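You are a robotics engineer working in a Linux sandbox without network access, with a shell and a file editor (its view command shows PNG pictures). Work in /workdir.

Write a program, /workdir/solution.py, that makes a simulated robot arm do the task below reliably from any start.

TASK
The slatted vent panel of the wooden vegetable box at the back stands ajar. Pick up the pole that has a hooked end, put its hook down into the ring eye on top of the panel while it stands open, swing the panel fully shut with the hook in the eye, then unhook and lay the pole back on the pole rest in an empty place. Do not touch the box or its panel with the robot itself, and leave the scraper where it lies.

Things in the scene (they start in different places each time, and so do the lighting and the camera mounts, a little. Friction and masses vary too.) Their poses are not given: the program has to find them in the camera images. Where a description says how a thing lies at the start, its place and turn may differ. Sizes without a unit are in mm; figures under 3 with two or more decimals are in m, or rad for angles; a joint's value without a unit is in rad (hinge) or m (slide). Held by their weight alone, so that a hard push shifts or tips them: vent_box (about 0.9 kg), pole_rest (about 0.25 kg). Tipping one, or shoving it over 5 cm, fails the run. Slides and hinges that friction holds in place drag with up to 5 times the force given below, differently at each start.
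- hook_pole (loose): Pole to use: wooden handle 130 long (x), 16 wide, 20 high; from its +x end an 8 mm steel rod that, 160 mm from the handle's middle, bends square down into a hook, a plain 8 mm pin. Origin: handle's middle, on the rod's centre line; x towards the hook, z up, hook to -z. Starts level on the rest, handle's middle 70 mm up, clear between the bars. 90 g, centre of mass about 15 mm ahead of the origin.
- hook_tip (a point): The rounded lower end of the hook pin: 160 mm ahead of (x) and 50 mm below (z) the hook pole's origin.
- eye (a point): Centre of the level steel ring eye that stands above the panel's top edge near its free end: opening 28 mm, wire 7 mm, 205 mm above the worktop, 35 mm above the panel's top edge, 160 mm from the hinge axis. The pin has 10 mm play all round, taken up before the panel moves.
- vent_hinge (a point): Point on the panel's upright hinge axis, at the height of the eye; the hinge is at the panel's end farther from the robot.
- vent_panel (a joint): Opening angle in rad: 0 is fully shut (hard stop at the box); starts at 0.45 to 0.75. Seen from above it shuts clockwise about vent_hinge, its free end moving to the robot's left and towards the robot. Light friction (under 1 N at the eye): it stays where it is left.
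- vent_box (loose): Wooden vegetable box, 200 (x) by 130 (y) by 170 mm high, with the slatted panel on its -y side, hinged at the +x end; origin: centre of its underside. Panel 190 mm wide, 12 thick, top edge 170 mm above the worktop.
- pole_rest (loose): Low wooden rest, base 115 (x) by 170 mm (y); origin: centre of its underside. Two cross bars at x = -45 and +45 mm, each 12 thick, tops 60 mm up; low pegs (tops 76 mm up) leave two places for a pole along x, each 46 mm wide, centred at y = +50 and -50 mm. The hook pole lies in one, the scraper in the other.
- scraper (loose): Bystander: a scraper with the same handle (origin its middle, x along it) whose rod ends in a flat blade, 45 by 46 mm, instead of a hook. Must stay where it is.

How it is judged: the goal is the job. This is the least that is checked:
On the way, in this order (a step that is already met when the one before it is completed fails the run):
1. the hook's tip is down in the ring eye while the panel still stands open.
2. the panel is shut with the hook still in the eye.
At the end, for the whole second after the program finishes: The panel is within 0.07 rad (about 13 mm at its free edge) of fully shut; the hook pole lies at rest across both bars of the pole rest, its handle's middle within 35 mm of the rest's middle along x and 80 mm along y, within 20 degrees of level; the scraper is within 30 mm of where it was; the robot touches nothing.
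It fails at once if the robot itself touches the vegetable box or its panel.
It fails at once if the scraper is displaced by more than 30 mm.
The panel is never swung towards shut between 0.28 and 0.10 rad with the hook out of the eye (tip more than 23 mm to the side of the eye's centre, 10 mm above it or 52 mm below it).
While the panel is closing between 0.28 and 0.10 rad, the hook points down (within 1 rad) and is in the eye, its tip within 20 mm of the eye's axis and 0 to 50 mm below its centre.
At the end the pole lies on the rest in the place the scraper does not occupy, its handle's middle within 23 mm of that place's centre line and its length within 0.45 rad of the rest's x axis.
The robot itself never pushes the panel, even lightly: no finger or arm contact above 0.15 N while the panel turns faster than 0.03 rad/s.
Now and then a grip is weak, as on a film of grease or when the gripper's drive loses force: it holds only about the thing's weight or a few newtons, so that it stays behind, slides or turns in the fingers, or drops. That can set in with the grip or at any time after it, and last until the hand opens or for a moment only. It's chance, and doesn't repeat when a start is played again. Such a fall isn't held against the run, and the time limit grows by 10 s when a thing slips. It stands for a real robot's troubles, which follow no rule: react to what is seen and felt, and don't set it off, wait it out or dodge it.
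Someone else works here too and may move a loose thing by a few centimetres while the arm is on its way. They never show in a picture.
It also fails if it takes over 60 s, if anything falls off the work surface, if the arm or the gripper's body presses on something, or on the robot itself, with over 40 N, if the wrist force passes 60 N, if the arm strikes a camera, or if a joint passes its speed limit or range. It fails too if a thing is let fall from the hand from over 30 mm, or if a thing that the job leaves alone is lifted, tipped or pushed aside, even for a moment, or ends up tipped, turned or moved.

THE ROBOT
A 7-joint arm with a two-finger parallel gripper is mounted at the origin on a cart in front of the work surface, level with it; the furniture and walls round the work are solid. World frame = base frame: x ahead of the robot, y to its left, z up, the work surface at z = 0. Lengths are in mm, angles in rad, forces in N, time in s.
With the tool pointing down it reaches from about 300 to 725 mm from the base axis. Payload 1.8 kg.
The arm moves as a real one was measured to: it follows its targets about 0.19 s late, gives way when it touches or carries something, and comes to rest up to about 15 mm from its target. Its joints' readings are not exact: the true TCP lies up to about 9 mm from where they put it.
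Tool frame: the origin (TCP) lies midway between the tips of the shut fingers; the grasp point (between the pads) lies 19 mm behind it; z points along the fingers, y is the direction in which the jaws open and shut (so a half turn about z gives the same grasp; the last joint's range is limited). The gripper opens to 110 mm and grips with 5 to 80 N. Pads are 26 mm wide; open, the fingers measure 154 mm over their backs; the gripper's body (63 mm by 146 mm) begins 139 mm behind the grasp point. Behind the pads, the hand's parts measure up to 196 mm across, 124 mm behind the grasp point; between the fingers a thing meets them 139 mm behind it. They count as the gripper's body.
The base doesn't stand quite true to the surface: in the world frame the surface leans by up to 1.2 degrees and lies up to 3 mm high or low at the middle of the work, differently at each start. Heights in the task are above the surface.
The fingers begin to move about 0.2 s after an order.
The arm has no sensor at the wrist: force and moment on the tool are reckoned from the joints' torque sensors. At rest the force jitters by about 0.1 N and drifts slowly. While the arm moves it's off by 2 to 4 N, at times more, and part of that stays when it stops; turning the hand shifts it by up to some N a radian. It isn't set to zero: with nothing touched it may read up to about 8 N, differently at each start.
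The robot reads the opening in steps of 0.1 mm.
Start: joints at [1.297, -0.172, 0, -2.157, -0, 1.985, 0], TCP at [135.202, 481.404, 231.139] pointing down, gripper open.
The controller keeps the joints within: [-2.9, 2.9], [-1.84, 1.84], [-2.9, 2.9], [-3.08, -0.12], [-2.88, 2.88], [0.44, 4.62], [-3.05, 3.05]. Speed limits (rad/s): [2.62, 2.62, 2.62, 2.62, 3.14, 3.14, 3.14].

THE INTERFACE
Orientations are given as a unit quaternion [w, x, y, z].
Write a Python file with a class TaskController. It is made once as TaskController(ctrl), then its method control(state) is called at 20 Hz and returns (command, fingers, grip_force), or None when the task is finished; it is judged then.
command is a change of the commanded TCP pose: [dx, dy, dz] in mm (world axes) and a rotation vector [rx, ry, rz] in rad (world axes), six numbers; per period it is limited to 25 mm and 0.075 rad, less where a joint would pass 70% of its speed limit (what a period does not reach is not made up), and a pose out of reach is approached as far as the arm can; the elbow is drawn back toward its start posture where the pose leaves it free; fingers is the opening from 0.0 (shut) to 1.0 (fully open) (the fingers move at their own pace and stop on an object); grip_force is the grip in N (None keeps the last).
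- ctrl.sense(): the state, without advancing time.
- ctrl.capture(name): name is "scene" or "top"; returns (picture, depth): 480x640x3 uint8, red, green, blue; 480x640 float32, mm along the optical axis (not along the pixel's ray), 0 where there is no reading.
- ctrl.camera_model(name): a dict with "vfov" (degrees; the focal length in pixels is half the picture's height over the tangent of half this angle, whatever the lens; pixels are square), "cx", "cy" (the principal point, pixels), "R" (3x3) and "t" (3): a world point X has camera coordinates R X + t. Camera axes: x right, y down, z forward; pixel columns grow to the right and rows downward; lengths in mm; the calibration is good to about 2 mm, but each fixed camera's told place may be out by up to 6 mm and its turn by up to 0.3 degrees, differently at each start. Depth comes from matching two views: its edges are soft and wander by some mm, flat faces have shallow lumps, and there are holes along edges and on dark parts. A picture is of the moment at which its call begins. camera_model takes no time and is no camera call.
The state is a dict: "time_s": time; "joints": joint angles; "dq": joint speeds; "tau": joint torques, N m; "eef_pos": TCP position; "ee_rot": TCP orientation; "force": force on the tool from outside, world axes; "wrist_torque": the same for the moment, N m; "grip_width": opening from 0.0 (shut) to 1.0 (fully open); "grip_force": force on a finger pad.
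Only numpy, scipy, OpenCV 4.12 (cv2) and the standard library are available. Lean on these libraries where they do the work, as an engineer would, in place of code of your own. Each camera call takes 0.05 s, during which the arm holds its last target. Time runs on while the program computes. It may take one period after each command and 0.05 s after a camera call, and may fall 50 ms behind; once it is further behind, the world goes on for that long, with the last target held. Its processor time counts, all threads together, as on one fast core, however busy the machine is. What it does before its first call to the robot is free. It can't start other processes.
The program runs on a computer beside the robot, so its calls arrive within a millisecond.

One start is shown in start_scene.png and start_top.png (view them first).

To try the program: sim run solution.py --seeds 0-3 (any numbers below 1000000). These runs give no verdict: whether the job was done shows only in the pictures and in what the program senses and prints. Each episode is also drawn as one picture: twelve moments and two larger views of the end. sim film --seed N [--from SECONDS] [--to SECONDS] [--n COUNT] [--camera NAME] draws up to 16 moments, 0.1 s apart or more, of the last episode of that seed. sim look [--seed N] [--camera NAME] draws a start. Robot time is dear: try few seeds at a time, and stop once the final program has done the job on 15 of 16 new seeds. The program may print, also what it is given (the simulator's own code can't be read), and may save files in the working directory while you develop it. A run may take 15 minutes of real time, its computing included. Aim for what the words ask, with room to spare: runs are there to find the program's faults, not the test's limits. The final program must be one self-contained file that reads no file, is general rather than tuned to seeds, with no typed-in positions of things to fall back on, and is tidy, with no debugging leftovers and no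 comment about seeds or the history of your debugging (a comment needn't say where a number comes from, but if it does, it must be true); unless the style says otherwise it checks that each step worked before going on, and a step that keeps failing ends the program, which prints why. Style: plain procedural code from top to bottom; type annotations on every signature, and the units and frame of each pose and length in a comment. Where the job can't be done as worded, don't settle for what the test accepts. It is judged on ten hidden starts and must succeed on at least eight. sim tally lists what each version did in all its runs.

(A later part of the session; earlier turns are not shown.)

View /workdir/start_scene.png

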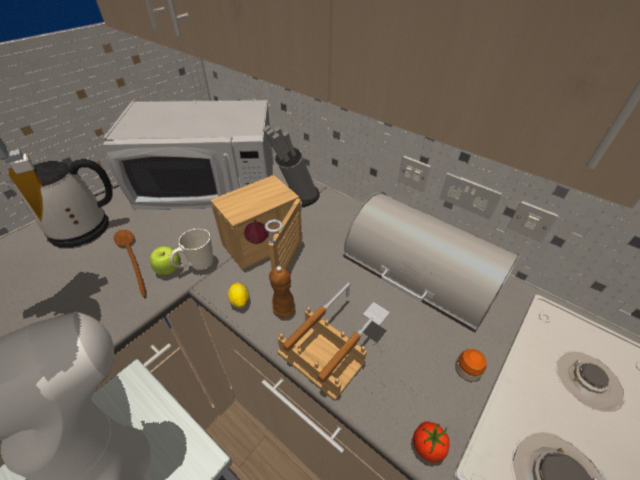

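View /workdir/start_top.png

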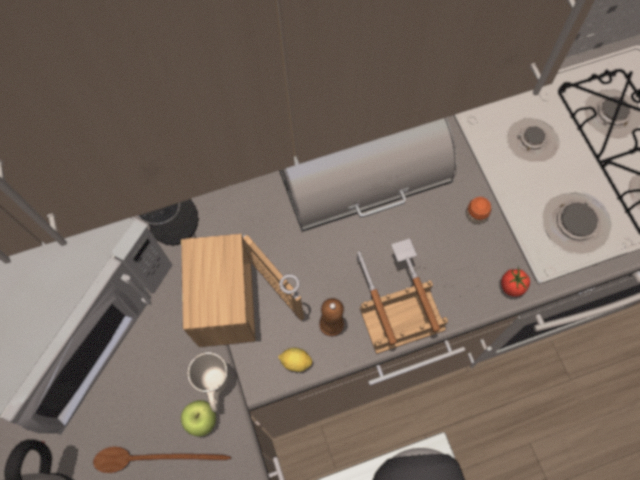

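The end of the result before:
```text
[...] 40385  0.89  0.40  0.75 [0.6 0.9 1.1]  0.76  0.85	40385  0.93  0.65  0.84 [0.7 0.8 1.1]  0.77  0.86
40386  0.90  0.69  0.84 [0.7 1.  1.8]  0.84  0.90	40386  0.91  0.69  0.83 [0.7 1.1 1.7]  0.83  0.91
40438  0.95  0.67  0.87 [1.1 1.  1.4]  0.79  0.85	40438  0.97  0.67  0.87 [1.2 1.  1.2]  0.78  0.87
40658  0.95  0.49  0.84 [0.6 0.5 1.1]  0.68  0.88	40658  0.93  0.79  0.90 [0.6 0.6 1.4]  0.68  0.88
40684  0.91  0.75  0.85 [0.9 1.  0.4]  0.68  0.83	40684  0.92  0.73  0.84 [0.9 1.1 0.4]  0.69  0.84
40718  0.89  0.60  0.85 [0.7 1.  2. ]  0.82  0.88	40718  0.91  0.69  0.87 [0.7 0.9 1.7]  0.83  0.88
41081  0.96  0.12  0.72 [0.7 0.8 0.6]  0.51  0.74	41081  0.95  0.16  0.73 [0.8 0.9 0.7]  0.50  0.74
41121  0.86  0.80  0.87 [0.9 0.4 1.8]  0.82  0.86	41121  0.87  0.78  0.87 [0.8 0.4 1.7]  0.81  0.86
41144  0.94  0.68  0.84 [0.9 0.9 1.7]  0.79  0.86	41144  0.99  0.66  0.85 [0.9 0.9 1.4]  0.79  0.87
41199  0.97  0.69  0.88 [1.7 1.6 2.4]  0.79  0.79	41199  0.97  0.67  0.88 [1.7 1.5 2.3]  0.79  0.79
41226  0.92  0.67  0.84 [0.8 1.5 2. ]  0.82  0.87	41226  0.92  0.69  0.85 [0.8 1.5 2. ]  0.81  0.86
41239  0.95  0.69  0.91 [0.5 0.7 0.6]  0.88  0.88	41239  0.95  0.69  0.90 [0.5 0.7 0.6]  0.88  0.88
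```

```bash
cd /workdir && cat -n solution.py
```

```bash
cd /workdir && ls; cat hook.py drop.py drop2.py; sim tally
```

```text
     1	"""Shut the vegetable box's vent panel with the hook pole and lay the pole back on its rest.
     2	
     3	Units are mm, rad, N and s throughout. A pose is a 4x4 matrix that takes an object's own frame
     4	(as the task describes it) to the world frame, unless its comment names another frame. Poses that
     5	come from pictures are in the world frame as the scene camera tells it; the small offset from
     6	there to the arm's joint readings is measured by looking at the fingers.
     7	"""
     8	from dataclasses import dataclass, field
     9	from itertools import product
    10	from typing import Any, Generator, NamedTuple, Sequence
    11	
    12	import cv2
    13	import numpy as np
    14	from scipy import ndimage
    15	from scipy.spatial import ConvexHull
    16	from scipy.spatial.transform import Rotation
    17	
    18	Array = np.ndarray
    19	Vector = Sequence[float] | Array
    20	
    21	# Sizes of the things, mm.
    22	HOOK_TIP = np.array([160.0, 0.0, -50.0])    # pole frame
    23	POLE_MASS_X = 15.0                          # centre of mass, pole frame
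    24	POLE_REST_HEIGHT = 70.0                     # handle's middle above the rest's underside
    25	PLACE_Y = 50.0                              # the two places, rest frame
    26	BOX_HEIGHT = 170.0
    27	HINGE = np.array([95.0, -71.5, 205.0])      # hinge axis at the eye's height, box frame
    28	EYE_ARM = 160.0                             # hinge axis to the eye's centre
    29	EYE_PLAY = 10.0                             # the pin's play in the eye
    30	MAX_OPENING = 110.0
    31	GRASP_DEPTH = 27.0                          # the gripped handle's middle behind the TCP
    32	MOVED = 54.0                                # how far someone may have moved a thing
    33	
    34	
    35	class JobFailed(Exception):
    36	    """The job cannot go on; the message says why."""
    37	
    38	
    39	# ---------------------------------------------------------------------------- poses
    40	
    41	def pose(position: Vector = (0, 0, 0), turn: Vector = (0, 0, 0)) -> Array:
    42	    """Pose from a position (mm) and a rotation vector (rad)."""
    43	    result = np.eye(4)
    44	    result[:3, :3] = cv2.Rodrigues(np.array(turn, float))[0]
    45	    result[:3, 3] = position
    46	    return result
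    47	
    48	
    49	def apply(frame: Array, points: Array) -> Array:
    50	    """Points (mm) given in a frame, expressed in that frame's parent."""
    51	    return points @ frame[:3, :3].T + frame[:3, 3]
    52	
    53	
    54	def relative(frame: Array, other: Array) -> Array:
    55	    """The pose `other`, expressed in `frame`."""
    56	    return np.linalg.inv(frame) @ other
    57	
    58	
    59	def difference(goal: Array, start: Array) -> Array:
    60	    """Shift (mm) and rotation vector (rad), in the parent's axes, from one pose to another."""
    61	    turn = Rotation.from_matrix(goal[:3, :3] @ start[:3, :3].T).as_rotvec()
    62	    return np.r_[goal[:3, 3] - start[:3, 3], turn]
    63	
    64	
    65	def stepped(start: Array, step: Array) -> Array:
    66	    """The pose that lies `step` (as given by `difference`) from `start`."""
    67	    result = pose(turn=step[3:]) @ start
    68	    result[:3, 3] = start[:3, 3] + step[:3]
    69	    return result
    70	
    71	
    72	def raised(start: Array, height: float) -> Array:
    73	    """The same pose, `height` mm further up."""
    74	    return pose((0, 0, height)) @ start
    75	
    76	
    77	def heading(frame: Array) -> float:
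    78	    """Direction of a pose's x axis seen from above, rad."""
    79	    return float(np.arctan2(frame[1, 0], frame[0, 0]))
    80	
    81	
    82	def distance(first: Array, second: Array) -> float:
    83	    """Distance between the origins of two poses, mm."""
    84	    return float(np.linalg.norm(first[:3, 3] - second[:3, 3]))
    85	
    86	
    87	# ---------------------------------------------------------------------------- models
    88	
    89	WOOD, HANDLE, FINGER, STEEL = range(4)      # layers of View.colours
    90	
    91	
    92	class Model(NamedTuple):
    93	    """The look of a thing, in its own frame, mm."""
    94	    colour: int                             # colour of the solids
    95	    solids: list[Array]                     # corners of convex parts
    96	    wires: list[Array]                      # centre lines of thin steel parts, as polylines
    97	    cut: float = -np.inf                    # z at which the model ends though the thing goes on
    98	
    99	
   100	def prism(xs: Vector, section: Sequence[Vector]) -> Array:
   101	    """Corners of a (y, z) cross-section drawn out between two x values, mm."""
   102	    return np.array([(x, y, z) for x in xs for y, z in section], float)
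   103	
   104	
   105	def block(xs: Vector, ys: Vector, zs: Vector) -> Array:
   106	    """Corners of a cuboid with the given extents, mm."""
   107	    return prism(xs, list(product(ys, zs)))
   108	
   109	
   110	HANDLE_SOLID = np.vstack([block((-65, 65), (-8, 8), (-7, 7)), block((-65, 65), (-5, 5), (-10, 10))])
   111	BARE_HANDLE = Model(HANDLE, [HANDLE_SOLID], [])
   112	BARE_BOX = Model(WOOD, [block((-100, 100), (-65, 65), (0, BOX_HEIGHT))], [])
   113	REST = Model(WOOD, [block((-57.5, 57.5), (-85, 85), (0, 10)),
   114	                    block((-51, -39), (-85, 85), (10, 60)), block((39, 51), (-85, 85), (10, 60))], [])
   115	RING = Model(STEEL, [], [np.array([(17.5 * np.cos(angle), 17.5 * np.sin(angle), 0)
   116	                                   for angle in np.linspace(0, 2 * np.pi, 25)])])
   117	
   118	
   119	def pole_model(side: int) -> Model:
   120	    """The pole with its hook down (side 0), or rolled so that the hook points along side * y."""
   121	    roll = pose(turn=(side * np.pi / 2, 0, 0))
   122	    rod, pin = np.array([(72, 0, 0), (156, 0, 0)]), np.array([(160, 0, -6), (160, 0, -46)])
   123	    return Model(HANDLE, [apply(roll, HANDLE_SOLID)], [apply(roll, rod), apply(roll, pin)])
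   124	
   125	
   126	def box_model(opening: float) -> Model:
   127	    """The box with its panel at an opening in rad."""
   128	    panel = apply(pose((*HINGE[:2], 0), (0, 0, opening)), block((-190, 0), (-6, 6), (6, BOX_HEIGHT)))
   129	    return Model(WOOD, BARE_BOX.solids + [panel], [])
   130	
   131	
   132	def finger_model(opening: float) -> Model:
   133	    """The wedge-shaped ends of the fingers at an opening in mm, tool frame."""
   134	    section = [(0.5, 0), (2.5, 0), (14.5, -20), (25.5, -45), (33, -70), (0.5, -70)]
   135	    return Model(FINGER, [prism((-11.5, 11.5), [(side * (opening / 2 + y), z) for y, z in section])
   136	                          for side in (-1, 1)], [], cut=-70)
   137	
   138	
   139	# ---------------------------------------------------------------------------- pictures
   140	
   141	class View(NamedTuple):
   142	    """One picture, ready for fitting."""
   143	    camera: Array       # pose of the camera
   144	    focal: float        # pixels
   145	    centre: Array       # principal point, pixels
   146	    colours: Array      # per pixel and colour: positive where the pixel has that colour
   147	    nearest: Array      # least depth round each pixel, mm along the optical axis
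   148	    cloud: Array        # per pixel: world point, mm, NaN without a reading
   149	
   150	
   151	def camera_pose(lens: dict[str, Any]) -> Array:
   152	    """Pose of a camera, from its model."""
   153	    return np.linalg.inv(np.vstack([np.c_[lens["R"], lens["t"]], (0, 0, 0, 1)]))
   154	
   155	
   156	def make_view(picture: Array, depth: Array, lens: dict[str, Any]) -> View:
   157	    """Work out a picture's point cloud and its colour layers.
   158	
   159	    The layers are logarithms of channel ratios, which shadows hardly change, taken above the
   160	    picture's black level and against the grey of the worktop.
   161	    """
   162	    camera = camera_pose(lens)
   163	    focal = depth.shape[0] / 2 / np.tan(np.radians(lens["vfov"]) / 2)
   164	    centre = np.array([lens["cx"], lens["cy"]])
   165	    depth = np.where(depth > 0, depth, np.nan)
   166	    rows, columns = np.indices(depth.shape, sparse=True)
   167	    cloud = apply(camera, np.dstack([(columns - centre[0]) / focal * depth,
   168	                                     (rows - centre[1]) / focal * depth, depth]))
   169	    black = np.percentile(picture[::2, ::2, 2], 0.1)
   170	    logs = np.log(np.maximum(picture - np.float32(black - 14), 8))
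   171	    few, heights = logs[::4, ::4], cloud[::4, ::4, 2]
   172	    logs -= np.median(few[np.abs(heights) < 20], axis=0)
   173	    wooden = few[(np.abs(heights - 100) < 80) & (np.abs(few[..., 0] - few[..., 2] - 0.55) < 0.2)]
   174	    wood_redness = np.percentile(wooden[:, 0] - wooden[:, 1], 70)
   175	    red, green, blue = cv2.split(logs)
   176	    finger = green - blue - 0.7 * (red - green) - 0.45
   177	    colours = cv2.merge([np.minimum(red - blue - 0.25, 0.35),
   178	                         1.5 * (red - green - wood_redness - 0.08) - np.maximum(finger + 0.05, 0),
   179	                         np.maximum(finger, -0.2),
   180	                         blue - 0.7 * red])
   181	    nearest = cv2.erode(np.nan_to_num(depth, nan=1e4), np.ones((5, 5)))
   182	    return View(camera, focal, centre, colours, nearest, cloud)
   183	
   184	
   185	def project(view: View, points: Array) -> Array:
   186	    """Pixels at which world points (mm) appear."""
   187	    local = (points - view.camera[:3, 3]) @ view.camera[:3, :3]
   188	    return local[..., :2] / local[..., 2:] * view.focal + view.centre
   189	
   190	
   191	def away_from_camera(view: View, point: Array, length: float) -> Array:
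   192	    """The world point `length` mm behind another, as the camera sees them."""
   193	    sight = point - view.camera[:3, 3]
   194	    return point + length * sight / np.linalg.norm(sight)
   195	
   196	
   197	def unhidden(view: View, points: Array, pixels: Array) -> Array:
   198	    """Which world points (mm) have nothing well in front of them near their pixels (n x m x 2)."""
   199	    nearest = cv2.remap(view.nearest, pixels.astype(np.float32), None, cv2.INTER_NEAREST)
   200	    return nearest > (points - view.camera[:3, 3]) @ view.camera[:3, 2] - 40
   201	
   202	
   203	def dots(line: Array, spacing: float) -> Array:
   204	    """Points every `spacing` mm along a polyline, each with its direction: rows of six."""
   205	    steps = np.diff(line, axis=0)
   206	    lengths = np.linalg.norm(steps, axis=1)
   207	    ends = np.cumsum(lengths)
   208	    marks = np.arange(spacing / 2, ends[-1], spacing)
   209	    piece = np.searchsorted(ends, marks)
   210	    directions = steps[piece] / lengths[piece, None]
   211	    return np.c_[line[piece + 1] - directions * (ends[piece] - marks)[:, None], directions]
   212	
   213	
   214	def outline(view: View, model: Model, place: Array) -> tuple[Array, Array, Array]:
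   215	    """Points on a model's silhouette and wires (own frame, mm), their normals and their colours.
   216	
   217	    The normals are unit vectors in the picture and point out of the silhouette.
   218	    """
   219	    corners = [project(view, apply(place, solid)).astype(np.float32) for solid in model.solids]
   220	    hulls = [cv2.convexHull(pixels, returnPoints=False).ravel() for pixels in corners]
   221	    rims = []
   222	    for index, (solid, hull) in enumerate(zip(model.solids, hulls)):
   223	        rim = dots(solid[np.r_[hull, hull[0]]], 4.0)
   224	        rim = rim[rim[:, 2] > model.cut + 1]
   225	        for other in set(range(len(hulls))) - {index}:
   226	            polygon = corners[other][hulls[other]]
   227	            rim = rim[[cv2.pointPolygonTest(polygon, pixel, False) < 0
   228	                       for pixel in project(view, apply(place, rim[:, :3])).tolist()]]
   229	        rims.append(rim)
   230	    rows = np.vstack(rims + [dots(wire, 3.0) for wire in model.wires])
   231	    points, directions = rows[:, :3], rows[:, 3:]
   232	    along = project(view, apply(place, points + directions)) - project(view, apply(place, points))
   233	    normals = along[:, ::-1] * (1, -1) / np.linalg.norm(along, axis=1, keepdims=True)
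   234	    return points, normals, np.where(np.arange(len(rows)) < sum(map(len, rims)), model.colour, STEEL)
   235	
   236	
   237	def contrast(view: View, pixels: Array, normals: Array, colours: Array) -> Array:
   238	    """How clearly each outline point shows at each of its trial pixels (points x trials x 2).
   239	
   240	    A solid shows as a step down from its own colour, a wire as a narrow ridge.
   241	    """
   242	    def across(offset: float) -> Array:
   243	        where = (pixels + offset * normals[:, None]).astype(np.float32)
   244	        layers = cv2.remap(view.colours, where, None, cv2.INTER_LINEAR, borderMode=cv2.BORDER_REPLICATE)
   245	        return layers[np.arange(len(colours)), :, colours]
   246	
   247	    inner, outer = across(-1), across(1)
   248	    step = np.where(across(-2) > 0, inner - outer, 0)
   249	    ridge = (inner + across(0) + outer) / 3
   250	    left, right = ridge - across(-3), ridge - across(3)
   251	    return np.where(colours[:, None] == STEEL, 1.5 * (left + right) - np.abs(left - right), step)
   252	
   253	
   254	def best_match(view: View, model: Model, trials: Sequence[Array]) -> Array:
   255	    """The trial pose at which the model's outline shows best. The trials must be turned alike."""
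   256	    stack = np.array(trials)
   257	    rows = outline(view, model, stack[len(stack) // 2])
   258	    points, normals, colours = (row[::len(row) // 100 + 1] for row in rows)
   259	    placed = np.einsum("tij,pj->pti", stack[:, :3, :3], points) + stack[:, :3, 3]
   260	    pixels = project(view, placed)
   261	    scores = np.clip(contrast(view, pixels, normals, colours), -0.1, 0.25) * unhidden(view, placed, pixels)
   262	    return stack[scores.sum(axis=0).argmax()]
   263	
   264	
   265	def edge_equations(view: View, model: Model, place: Array, reach: float) -> tuple[Array, Array, Array]:
   266	    """Slopes, misses (pixels) and weights that draw the outline to edges within `reach` pixels.
   267	
   268	    The unknowns are a shift and a turn in the model's frame, and a swelling of its silhouette.
   269	    Hidden points are left out; those without an edge get no weight.
   270	    """
   271	    points, normals, colours = outline(view, model, place)
   272	    pixels = project(view, apply(place, points))
   273	    offsets = np.arange(-reach, reach + 0.1, 0.25)
   274	    across = pixels[:, None] + offsets[:, None] * normals[:, None]
   275	    shown = unhidden(view, apply(place, points)[:, None], across)
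   276	    profiles = contrast(view, across, normals, colours) * shown
   277	    misses, strengths = offsets[profiles.argmax(axis=1)], profiles.max(axis=1)
   278	    weights = np.minimum(strengths / 0.2, 1) * (strengths > 0.06) * (np.abs(misses) < reach)
< truncated lines 279-640 >
...H)), pose((0, 0, GRASP_DEPTH)) @ expected
   641	        slides = np.array([pose((x, 0, z)) for x in range(-30, 31, 3) for z in range(-9, 31, 3)])
   642	        trials = np.vstack([pads @ slides @ pose(turn=(0, pitch, 0)) @ seat
   643	                            for pitch in np.linspace(-0.75, 0.75, 51)])
   644	        other, other_seen = fit(view, model, best_match(view, model, trials), doubt)
   645	        if other_seen > seen + 0.1:
   646	            pole, seen = other, other_seen
   647	    if seen < 0.3:
   648	        for _ in range(5):                  # a pole that has just fallen lets the fingers close by now
   649	            yield from servo(robot, robot.aims[-1])
   650	        raise JobFailed("cannot make out the pole in the fingers")
   651	    slip = difference(relative(hand(robot), pole), robot.held)
   652	    robot.held = relative(hand(robot), pole)
   653	    print("   grip", np.round(slip[:3], 1), np.round(slip[3:], 2), round(seen, 2), round(robot.state["grip_force"]), np.round(robot.held[:3, 3], 1))
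   654	    firm = (np.linalg.norm(slip[:3]) < 10 and np.linalg.norm(slip[3:]) < 0.08
   655	            and robot.state["grip_force"] > 0.7 * GRIP)
   656	    usable = robot.held[2, 3] < -8 and abs(robot.held[2, 0]) < 0.25
   657	    if not firm:
   658	        print("The grip is weak or the pole has slipped.")
   659	    return usable and (firm or robot.state["time_s"] > LAST_REGRIP)
   660	
   661	
   662	# ---------------------------------------------------------------------------- the job
   663	
   664	TRIES = 4
   665	ROUNDS = 6                                  # of taking up the pole or rolling it over
   666	TRAVEL_HEIGHT = 285.0                       # of the pole or the empty TCP: clears the eye, mm
   667	HOOK_ABOVE, HOOK_IN = 22.0, -20.0           # the hook's tip above the eye's centre, mm
   668	SHUT = 0.04                                 # panel opening that counts as shut, rad
   669	
   670	
   671	def route(things: Things, start: Array, end: Array) -> list[Array]:
   672	    """Waypoints from one pose to another: straight if near, else up, round the base and down."""
   673	    if np.linalg.norm((end - start)[:2, 3]) < 60:
   674	        return [raised(start, max(end[2, 3] - start[2, 3], 0)), end]
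   675	    up, over = (raised(place, max(TRAVEL_HEIGHT - relative(things.worktop, place)[2, 3], 0))
   676	                for place in (start, end))
   677	    halfway = stepped(up, difference(over, up) / 2)
   678	    halfway[:2, 3] *= max(1, 380 / np.linalg.norm(halfway[:2, 3]))
   679	    return [up, halfway, over, end]
   680	
   681	
   682	def has_room(view: View, things: Things, grasp: Array) -> bool:
   683	    """Whether the open hand can come down to a TCP pose beside the pole without meeting anything."""
   684	    points = view.cloud[apply(np.linalg.inv(things.worktop), view.cloud)[..., 2] > 20]
   685	    x, y, z = np.abs(apply(np.linalg.inv(grasp), points)).T
   686	    heights = (0, 70, 130, 150, 220)        # above the TCP, and the hand's half sizes there, mm
   687	    inside = ((x < np.interp(z, heights, (16, 20, 24, 40, 40))) & (z < heights[-1])
   688	              & (y < np.interp(z, heights, (24, 55, 64, 78, 78))))
   689	    return np.sum(inside & ((y > 16) | (z > 50))) < 15
   690	
   691	
   692	def choose_grasp(view: View, things: Things) -> Array:
   693	    """TCP pose in the pole's frame: as near to its centre of mass as there is room for the fingers."""
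   694	    pole = relative(things.worktop, things.pole)
   695	    if pole[2, 2] < np.cos(0.6):
   696	        raise JobFailed("the fallen pole stands too steeply to be picked up")
   697	    if lies_in_place(things):
   698	        middle = -relative(things.rest, things.pole)[0, 3]
   699	        return pose((np.clip(POLE_MASS_X, middle - 15, middle + 15), 0, -GRASP_DEPTH)) @ DOWN
   700	    for along in POLE_MASS_X + np.array([0, -15, 15, -30]):
   701	        depth = min(GRASP_DEPTH, pole[2, 3] + along * pole[2, 0] - 2)
   702	        grasp = pose((along, 0, -depth)) @ DOWN
   703	        if has_room(view, things, things.pole @ grasp):
   704	            return grasp
   705	    raise JobFailed("there is no room for the fingers round the fallen pole")
   706	
   707	
   708	def pick_up(robot: Robot, things: Things) -> Steps:
   709	    """Go to the pole, grip it and lift it a little. Returns whether the grip holds."""
   710	    seat = choose_grasp(look(robot), things)
   711	    yield from move(robot, route(things, hand(robot), raised(things.pole @ seat, 65)), FAST, 8)
   712	    for _ in range(TRIES):
   713	        view = look_at_hand(robot)
   714	        track_rest(view, things)
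   715	        if not track_pole(view, things):
   716	            raise PoleLost
   717	        if lies_in_place(things):
   718	            seat = choose_grasp(view, things)
   719	        grasp = things.pole @ seat
   720	        miss = relative(grasp, hand(robot))[:3, 3]
   721	        print("   pick", np.round(miss, 1), np.round(robot.offset, 1), np.round(relative(things.rest, things.pole)[:3, 3], 1))
   722	        if np.linalg.norm(miss) < 5:
   723	            break
   724	        if np.linalg.norm(miss[:2]) > 20:
   725	            yield from move(robot, route(things, hand(robot), raised(grasp, 65)), 2 * SLOW, 4)
   726	        else:
   727	            yield from move(robot, [raised(grasp, np.clip(-miss[2], 0, 50)), grasp], SLOW, 3, 8)
   728	    else:
   729	        raise JobFailed("cannot bring the fingers round the pole's handle")
   730	    yield from set_fingers(robot, 0)
   731	    robot.held = between_pads(relative(hand(robot), things.pole))
   732	    yield from move(robot, [raised(grasp, 20)], CREEP, 8)
   733	    return (yield from check_grip(robot, look_at_hand(robot), things.side))
   734	
   735	
   736	def hook_pose(things: Things, eye: Array, facing: float, height: float) -> Array:
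   737	    """Pose of the level pole, heading `facing` rad, with its tip `height` mm above an eye pose."""
   738	    tip = relative(things.worktop, eye)[:3, 3] + (0, 0, height)
   739	    return things.worktop @ pose(tip, (0, 0, facing)) @ pose(-HOOK_TIP)
   740	
   741	
   742	def look_at_hook(robot: Robot, things: Things) -> Steps:
   743	    """Look at the eye. Returns where the hook's tip is (eye frame, mm) and whether the grip held."""
   744	    view = look_at_hand(robot)
   745	    track_panel(view, things)
   746	    holds = yield from check_grip(robot, view, things.side)
   747	    tip = apply(relative(things.eye, hand(robot) @ robot.held), HOOK_TIP)
   748	    print("   tip", np.round(tip, 1), round(things.opening, 3), np.round(robot.offset, 1), np.round(things.box[:3, 3], 1))
   749	    return tip, holds
   750	
   751	
   752	def hook_in(robot: Robot, things: Things, facing: float) -> Steps:
   753	    """From above the eye, line the hook up and lower it in. Returns whether the grip still holds."""
   754	    for _ in range(2 * TRIES):
   755	        tip, holds = yield from look_at_hook(robot, things)
   756	        aside = np.linalg.norm(tip[:2])
   757	        if not holds or (aside < EYE_PLAY + 2 and tip[2] < HOOK_IN / 2):
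   758	            return holds
   759	        above, inside = (hook_pose(things, things.eye, facing, height) for height in (HOOK_ABOVE, HOOK_IN))
   760	        if aside < 4:
   761	            yield from move_pole(robot, [inside], CREEP, 4, 6)
   762	        else:
   763	            clear = raised(hand(robot) @ robot.held, max(HOOK_ABOVE - tip[2], 0))
   764	            yield from move_pole(robot, [clear, above], SLOW, 2.5)
   765	    raise JobFailed("cannot get the hook into the eye")
   766	
   767	
   768	def swing_shut(robot: Robot, things: Things, facing: float) -> Steps:
   769	    """Draw the eye along its arc until the panel is shut or the grip slips."""
   770	    lead = EYE_PLAY + 1                     # the pin runs ahead of the eye, and presses the panel home
   771	    for _ in range(TRIES):
   772	        arc = [eye_at(things.box, opening) @ pose((0, lead, 0))
   773	               for opening in np.linspace(things.opening, 0, 12)]
   774	        yield from move_pole(robot, [hook_pose(things, eye, facing, HOOK_IN) for eye in arc], SLOW, 2.5)
   775	        things.opening = 0.0                # a guess for the look that follows
   776	        _, holds = yield from look_at_hook(robot, things)
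   777	        if things.opening < SHUT / 2 or not holds:
   778	            return
   779	        lead += 2
   780	    if things.opening > SHUT:
   781	        raise JobFailed("the panel will not shut")
   782	
   783	
   784	def unhook(robot: Robot, things: Things) -> Steps:
   785	    """Bring the pin to the middle of the eye, lift it out, and see that it is out."""
   786	    tip = apply(relative(things.eye, hand(robot) @ robot.held), HOOK_TIP)
   787	    for _ in range(TRIES):
   788	        if tip[2] > HOOK_ABOVE / 2:
   789	            return
   790	        pole = hand(robot) @ robot.held
   791	        if np.linalg.norm(tip[:2]) < 2 * EYE_PLAY:
   792	            pole = pose(-things.eye[:3, :2] @ tip[:2]) @ pole
   793	        yield from move_pole(robot, [pole, raised(pole, HOOK_ABOVE - tip[2])], 1.5 * CREEP, 8)
   794	        tip, _ = yield from look_at_hook(robot, things)
   795	    raise JobFailed("cannot get the hook out of the eye")
   796	
   797	
   798	def shut_panel(robot: Robot, things: Things) -> Steps:
   799	    """Carry the pole to the eye and shut the panel with it; gives up early if the grip slips."""
   800	    lens = robot.ctrl.camera_model("scene")
   801	    sight = things.eye[:3, 3] - camera_pose(lens)[:3, 3]
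   802	    facing = np.arctan2(sight[1], sight[0]) - 0.95      # the camera then sees the hook from the side
   803	    above = hook_pose(things, things.eye, facing, HOOK_ABOVE)
   804	    yield from move_pole(robot, route(things, hand(robot) @ robot.held, above), FAST, 3)
   805	    if (yield from hook_in(robot, things, facing)):
   806	        yield from swing_shut(robot, things, facing)
   807	    yield from unhook(robot, things)
   808	
   809	
   810	def put_down(robot: Robot, things: Things) -> Steps:
   811	    """Lay the pole in its place on the rest, let go, draw back and see how it lies."""
   812	    place = things.rest @ things.place
   813	    if distance(hand(robot) @ robot.held, place) > 35:
   814	        yield from move_pole(robot, route(things, hand(robot) @ robot.held, raised(place, 45)), FAST, 8)
   815	        view = look_at_hand(robot)
   816	        track_rest(view, things)
   817	        yield from check_grip(robot, view, things.side)
   818	    # Keep the fingers clear of the bars, and leave a pole on its side room to be rolled over.
   819	    pads = apply(np.linalg.inv(robot.held), np.array([0, 0, -GRASP_DEPTH]))[0]
   820	    along = np.clip(-12 if things.side else 0, -12 - pads, 12 - pads).clip(-18, 18)
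   821	    place = things.rest @ things.place @ pose((along, -7 * things.side, 0))
   822	    height = relative(place, hand(robot) @ robot.held)[2, 3]
   823	    if height > 25:
   824	        yield from move_pole(robot, [raised(place, 28), raised(place, 20)], SLOW, 4, 6)
   825	    yield from move_pole(robot, [raised(place, -2)], CREEP, 4, 5)
   826	    things.pole = place
   827	    yield from set_fingers(robot, OPEN)
   828	    yield from move(robot, [raised(hand(robot), 70)], SLOW, 10)
   829	    view = look(robot)
   830	    track_rest(view, things)
   831	    if not track_pole(view, things):
   832	        raise PoleLost
   833	    print("   placed", np.round(difference(things.pole, place), 2))
   834	
   835	
   836	def roll_hook_down(robot: Robot, things: Things) -> Steps:
   837	    """Roll the pole that lies on its side on the rest upright by pushing its hook down."""
   838	    # Fingertip poses across the pin. The hand leans back to keep the wrist from under the cupboards.
   839	    over, down, inward = (things.pole @ pose((HOOK_TIP[0], things.side * out, up), (0, -0.4, 0)) @ DOWN
   840	                          for out, up in ((42, 25), (42, -22), (33, -40)))
   841	    robot.opening = 0.0
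   842	    yield from move(robot, [raised(hand(robot), 15), raised(over, 25), over], FAST, 4)
   843	    yield from move(robot, [down, inward], SLOW, 6, 6)
   844	    robot.opening = OPEN
   845	    yield from move(robot, [raised(down, 10), raised(over, 25), raised(things.pole, 110) @ DOWN], FAST, 30)
   846	
   847	
   848	def search_for_pole(robot: Robot, things: Things) -> Steps:
   849	    """Open the hand, take the arm out of the camera's way and look at everything again."""
   850	    yield from set_fingers(robot, OPEN)
   851	    bearing = np.arctan2(things.box[1, 3], things.box[0, 3])
   852	    aside = pose(turn=(0, 0, bearing)) @ pose((340, 0, TRAVEL_HEIGHT + 60)) @ DOWN
   853	    yield from move(robot, route(things, hand(robot), aside), FAST, 30)
   854	    view = look(robot)
   855	    track_rest(view, things)
   856	    find_pole(view, things)
   857	
   858	
   859	def do_job(robot: Robot) -> Steps:
   860	    """The whole job. After a slip or a fall the pole is laid on the rest and gripped afresh."""
   861	    things = survey(look(robot))
   862	    for _ in range(ROUNDS):
   863	        try:
   864	            if things.side and lies_in_place(things):
   865	                yield from roll_hook_down(robot, things)
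   866	                yield from search_for_pole(robot, things)
   867	            else:
   868	                holds = yield from pick_up(robot, things)
   869	                if holds and not things.side and things.opening > SHUT:
   870	                    yield from shut_panel(robot, things)
   871	                yield from put_down(robot, things)
   872	        except PoleLost:
   873	            print("The pole has got away; looking for it.")
   874	            yield from search_for_pole(robot, things)
   875	        if things.opening <= SHUT and lies_in_place(things) and not things.side:
   876	            print("Done: the panel is shut and the pole lies on the rest.")
   877	            return
   878	    raise JobFailed("cannot keep hold of the pole long enough to finish")
   879	
   880	
   881	class TaskController:
   882	    """Runs `do_job`, one command per period."""
   883	
   884	    def __init__(self, ctrl: Any) -> None:
   885	        state = ctrl.sense()
   886	        tcp = read_tcp(state)
   887	        self.robot = Robot(ctrl, state, [tcp] * 3, tcp, tcp)
   888	        self.steps = do_job(self.robot)
   889	
   890	    def control(self, state: dict[str, Any]) -> tuple[Array, float, float] | None:
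   891	        self.robot.state = state
   892	        try:
   893	            step = next(self.steps)
   894	        except StopIteration:
   895	            return None
   896	        except JobFailed as reason:
   897	            print(f"Stopped: {reason}.")
   898	            return None
   899	        return step, self.robot.opening / MAX_OPENING, GRIP
```

```text
a.png
arm.py
b.png
c.png
data
dev.py
drop.py
drop2.py
ex1.py
hook.py
ident.py
ident2.py
ident3.py
new.txt
old.txt
part1.py
part2.py
pics
probe.py
show.py
solution.py
start_scene.png
start_top.png
t1.py
t10.py
t11.py
t2.py
t3.py
t4.py
t5.py
t6.py
t7.py
t8.py
t9.py
tune.py
tune2.py
tune3.py
tune4.py
u.py
v.py
vis.py


# ---- dev harness
import pickle as _pk, builtins as _b
_TC=TaskController
class _C:
    def __init__(s,c): s.c=c;s.shots=[]
    def sense(s): return s.c.sense()
    def camera_model(s,n): return s.c.camera_model(n)
    def capture(s,n):
        st=s.c.sense();r=s.c.capture(n);s.shots.append((st,n,r[0],r[1].astype(np.float16),s.c.camera_model(n)));return r
_ctl=[None];np.set_printoptions(suppress=True)
def print(*a): _b.print('%.1f'%_ctl[0].robot.state['time_s'],*a)
class TaskController(_TC):
    def __init__(s,c):
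        s.cc=_C(c);s.log=[];_ctl[0]=s;s.name='%d'%abs(c.camera_model('scene')['t'][0]*100);super().__init__(s.cc);_b.print('log',s.name)
    def control(s,st):
        try: r=super().control(st)
        except Exception:
            import traceback;_b.print(traceback.format_exc());r=None
        R=s.robot;s.log.append((st,R.aims[-1],R.due,R.target,R.opening,0))
        if r is None or 57<st['time_s']<57.2: _pk.dump((s.log,s.cc.shots),open(f'/workdir/data/r{s.name}.pkl','wb'))
        return r

_T2=TaskController
WHEN={'41199':lambda st,g:g>.35,                                  # just lifted
      '40266':lambda st,g:st['eef_pos'][1]>-170 and st['eef_pos'][2]>200,   # in transit
      '40385':lambda st,g:st['eef_pos'][1]>-130 and st['eef_pos'][2]>200,
      '40386':lambda st,g:g>7.6,                                  # hook in the eye
      '41226':lambda st,g:g>1.7,'39363':lambda st,g:st['eef_pos'][1]>-150 and st['eef_pos'][2]>200,'41239':lambda st,g:0,'39392':lambda st,g:0,'41121':lambda st,g:g>6 and st['eef_pos'][1]>85}
class TaskController(_T2):
    t0=None;td=None
    def control(s,st):
        r=super().control(st)
        if r is None: return r
        if s.t0 is None and st['grip_force']>30: s.t0=st['time_s']
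        if s.t0 and s.td is None and WHEN[s.name](st,st['time_s']-s.t0): s.td=st['time_s'];print('FORCED DROP',st['eef_pos'].round())
        if s.td and st['time_s']<s.td+.2: r=(r[0],.2,r[2])
        return r

_sp=shut_panel;_first=[True]
def shut_panel(robot,things):
    n=_ctl[0].name
    if _first[0] and n in('41239','39392'):
        _first[0]=False;sg=1 if n=='41239' else -1
        goal=things.rest@pose((0,185,75),(0,0,.25*sg))
        yield from move_pole(robot,route(things,hand(robot)@robot.held,raised(goal,60)),FAST,30)
        yield from move_pole(robot,[raised(goal,10)@pose(turn=(sg*.45,0,0))],FAST,30)
        print('FORCED DROP');raise PoleLost
    yield from _sp(robot,things)
version 1, probe.py: 6 runs, on seeds 0-5; peak wrist force 0 N, highest fall 0 mm, largest shift of a thing to be left alone 0 mm
version 2, ex1.py: 1 runs, on seeds 3; peak wrist force 3 N, highest fall 0 mm, largest shift of a thing to be left alone 0 mm
version 3, dev.py: 3 runs, on seeds 0-2; peak wrist force 14 N, highest fall 0 mm, largest shift of a thing to be left alone 0 mm
version 4, dev.py: 8 runs, on seeds 0,6-12; peak wrist force 3 N, highest fall 1 mm, largest shift of a thing to be left alone 1 mm
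version 5, probe.py: 30 runs, on seeds 13-42; peak wrist force 0 N, highest fall 0 mm, largest shift of a thing to be left alone 0 mm
version 6, dev.py: 8 runs, on seeds 13-20; peak wrist force 4 N, highest fall 0 mm, largest shift of a thing to be left alone 0 mm
version 7, dev.py: 4 runs, on seeds 14-15,19,39; peak wrist force 18 N, highest fall 210 mm, largest shift of a thing to be left alone 4 mm
version 8, dev.py: 3 runs, on seeds 16,22,42; peak wrist force 7 N, highest fall 66 mm, largest shift of a thing to be left alone 35 mm
The program as it stands hasn't run.
```

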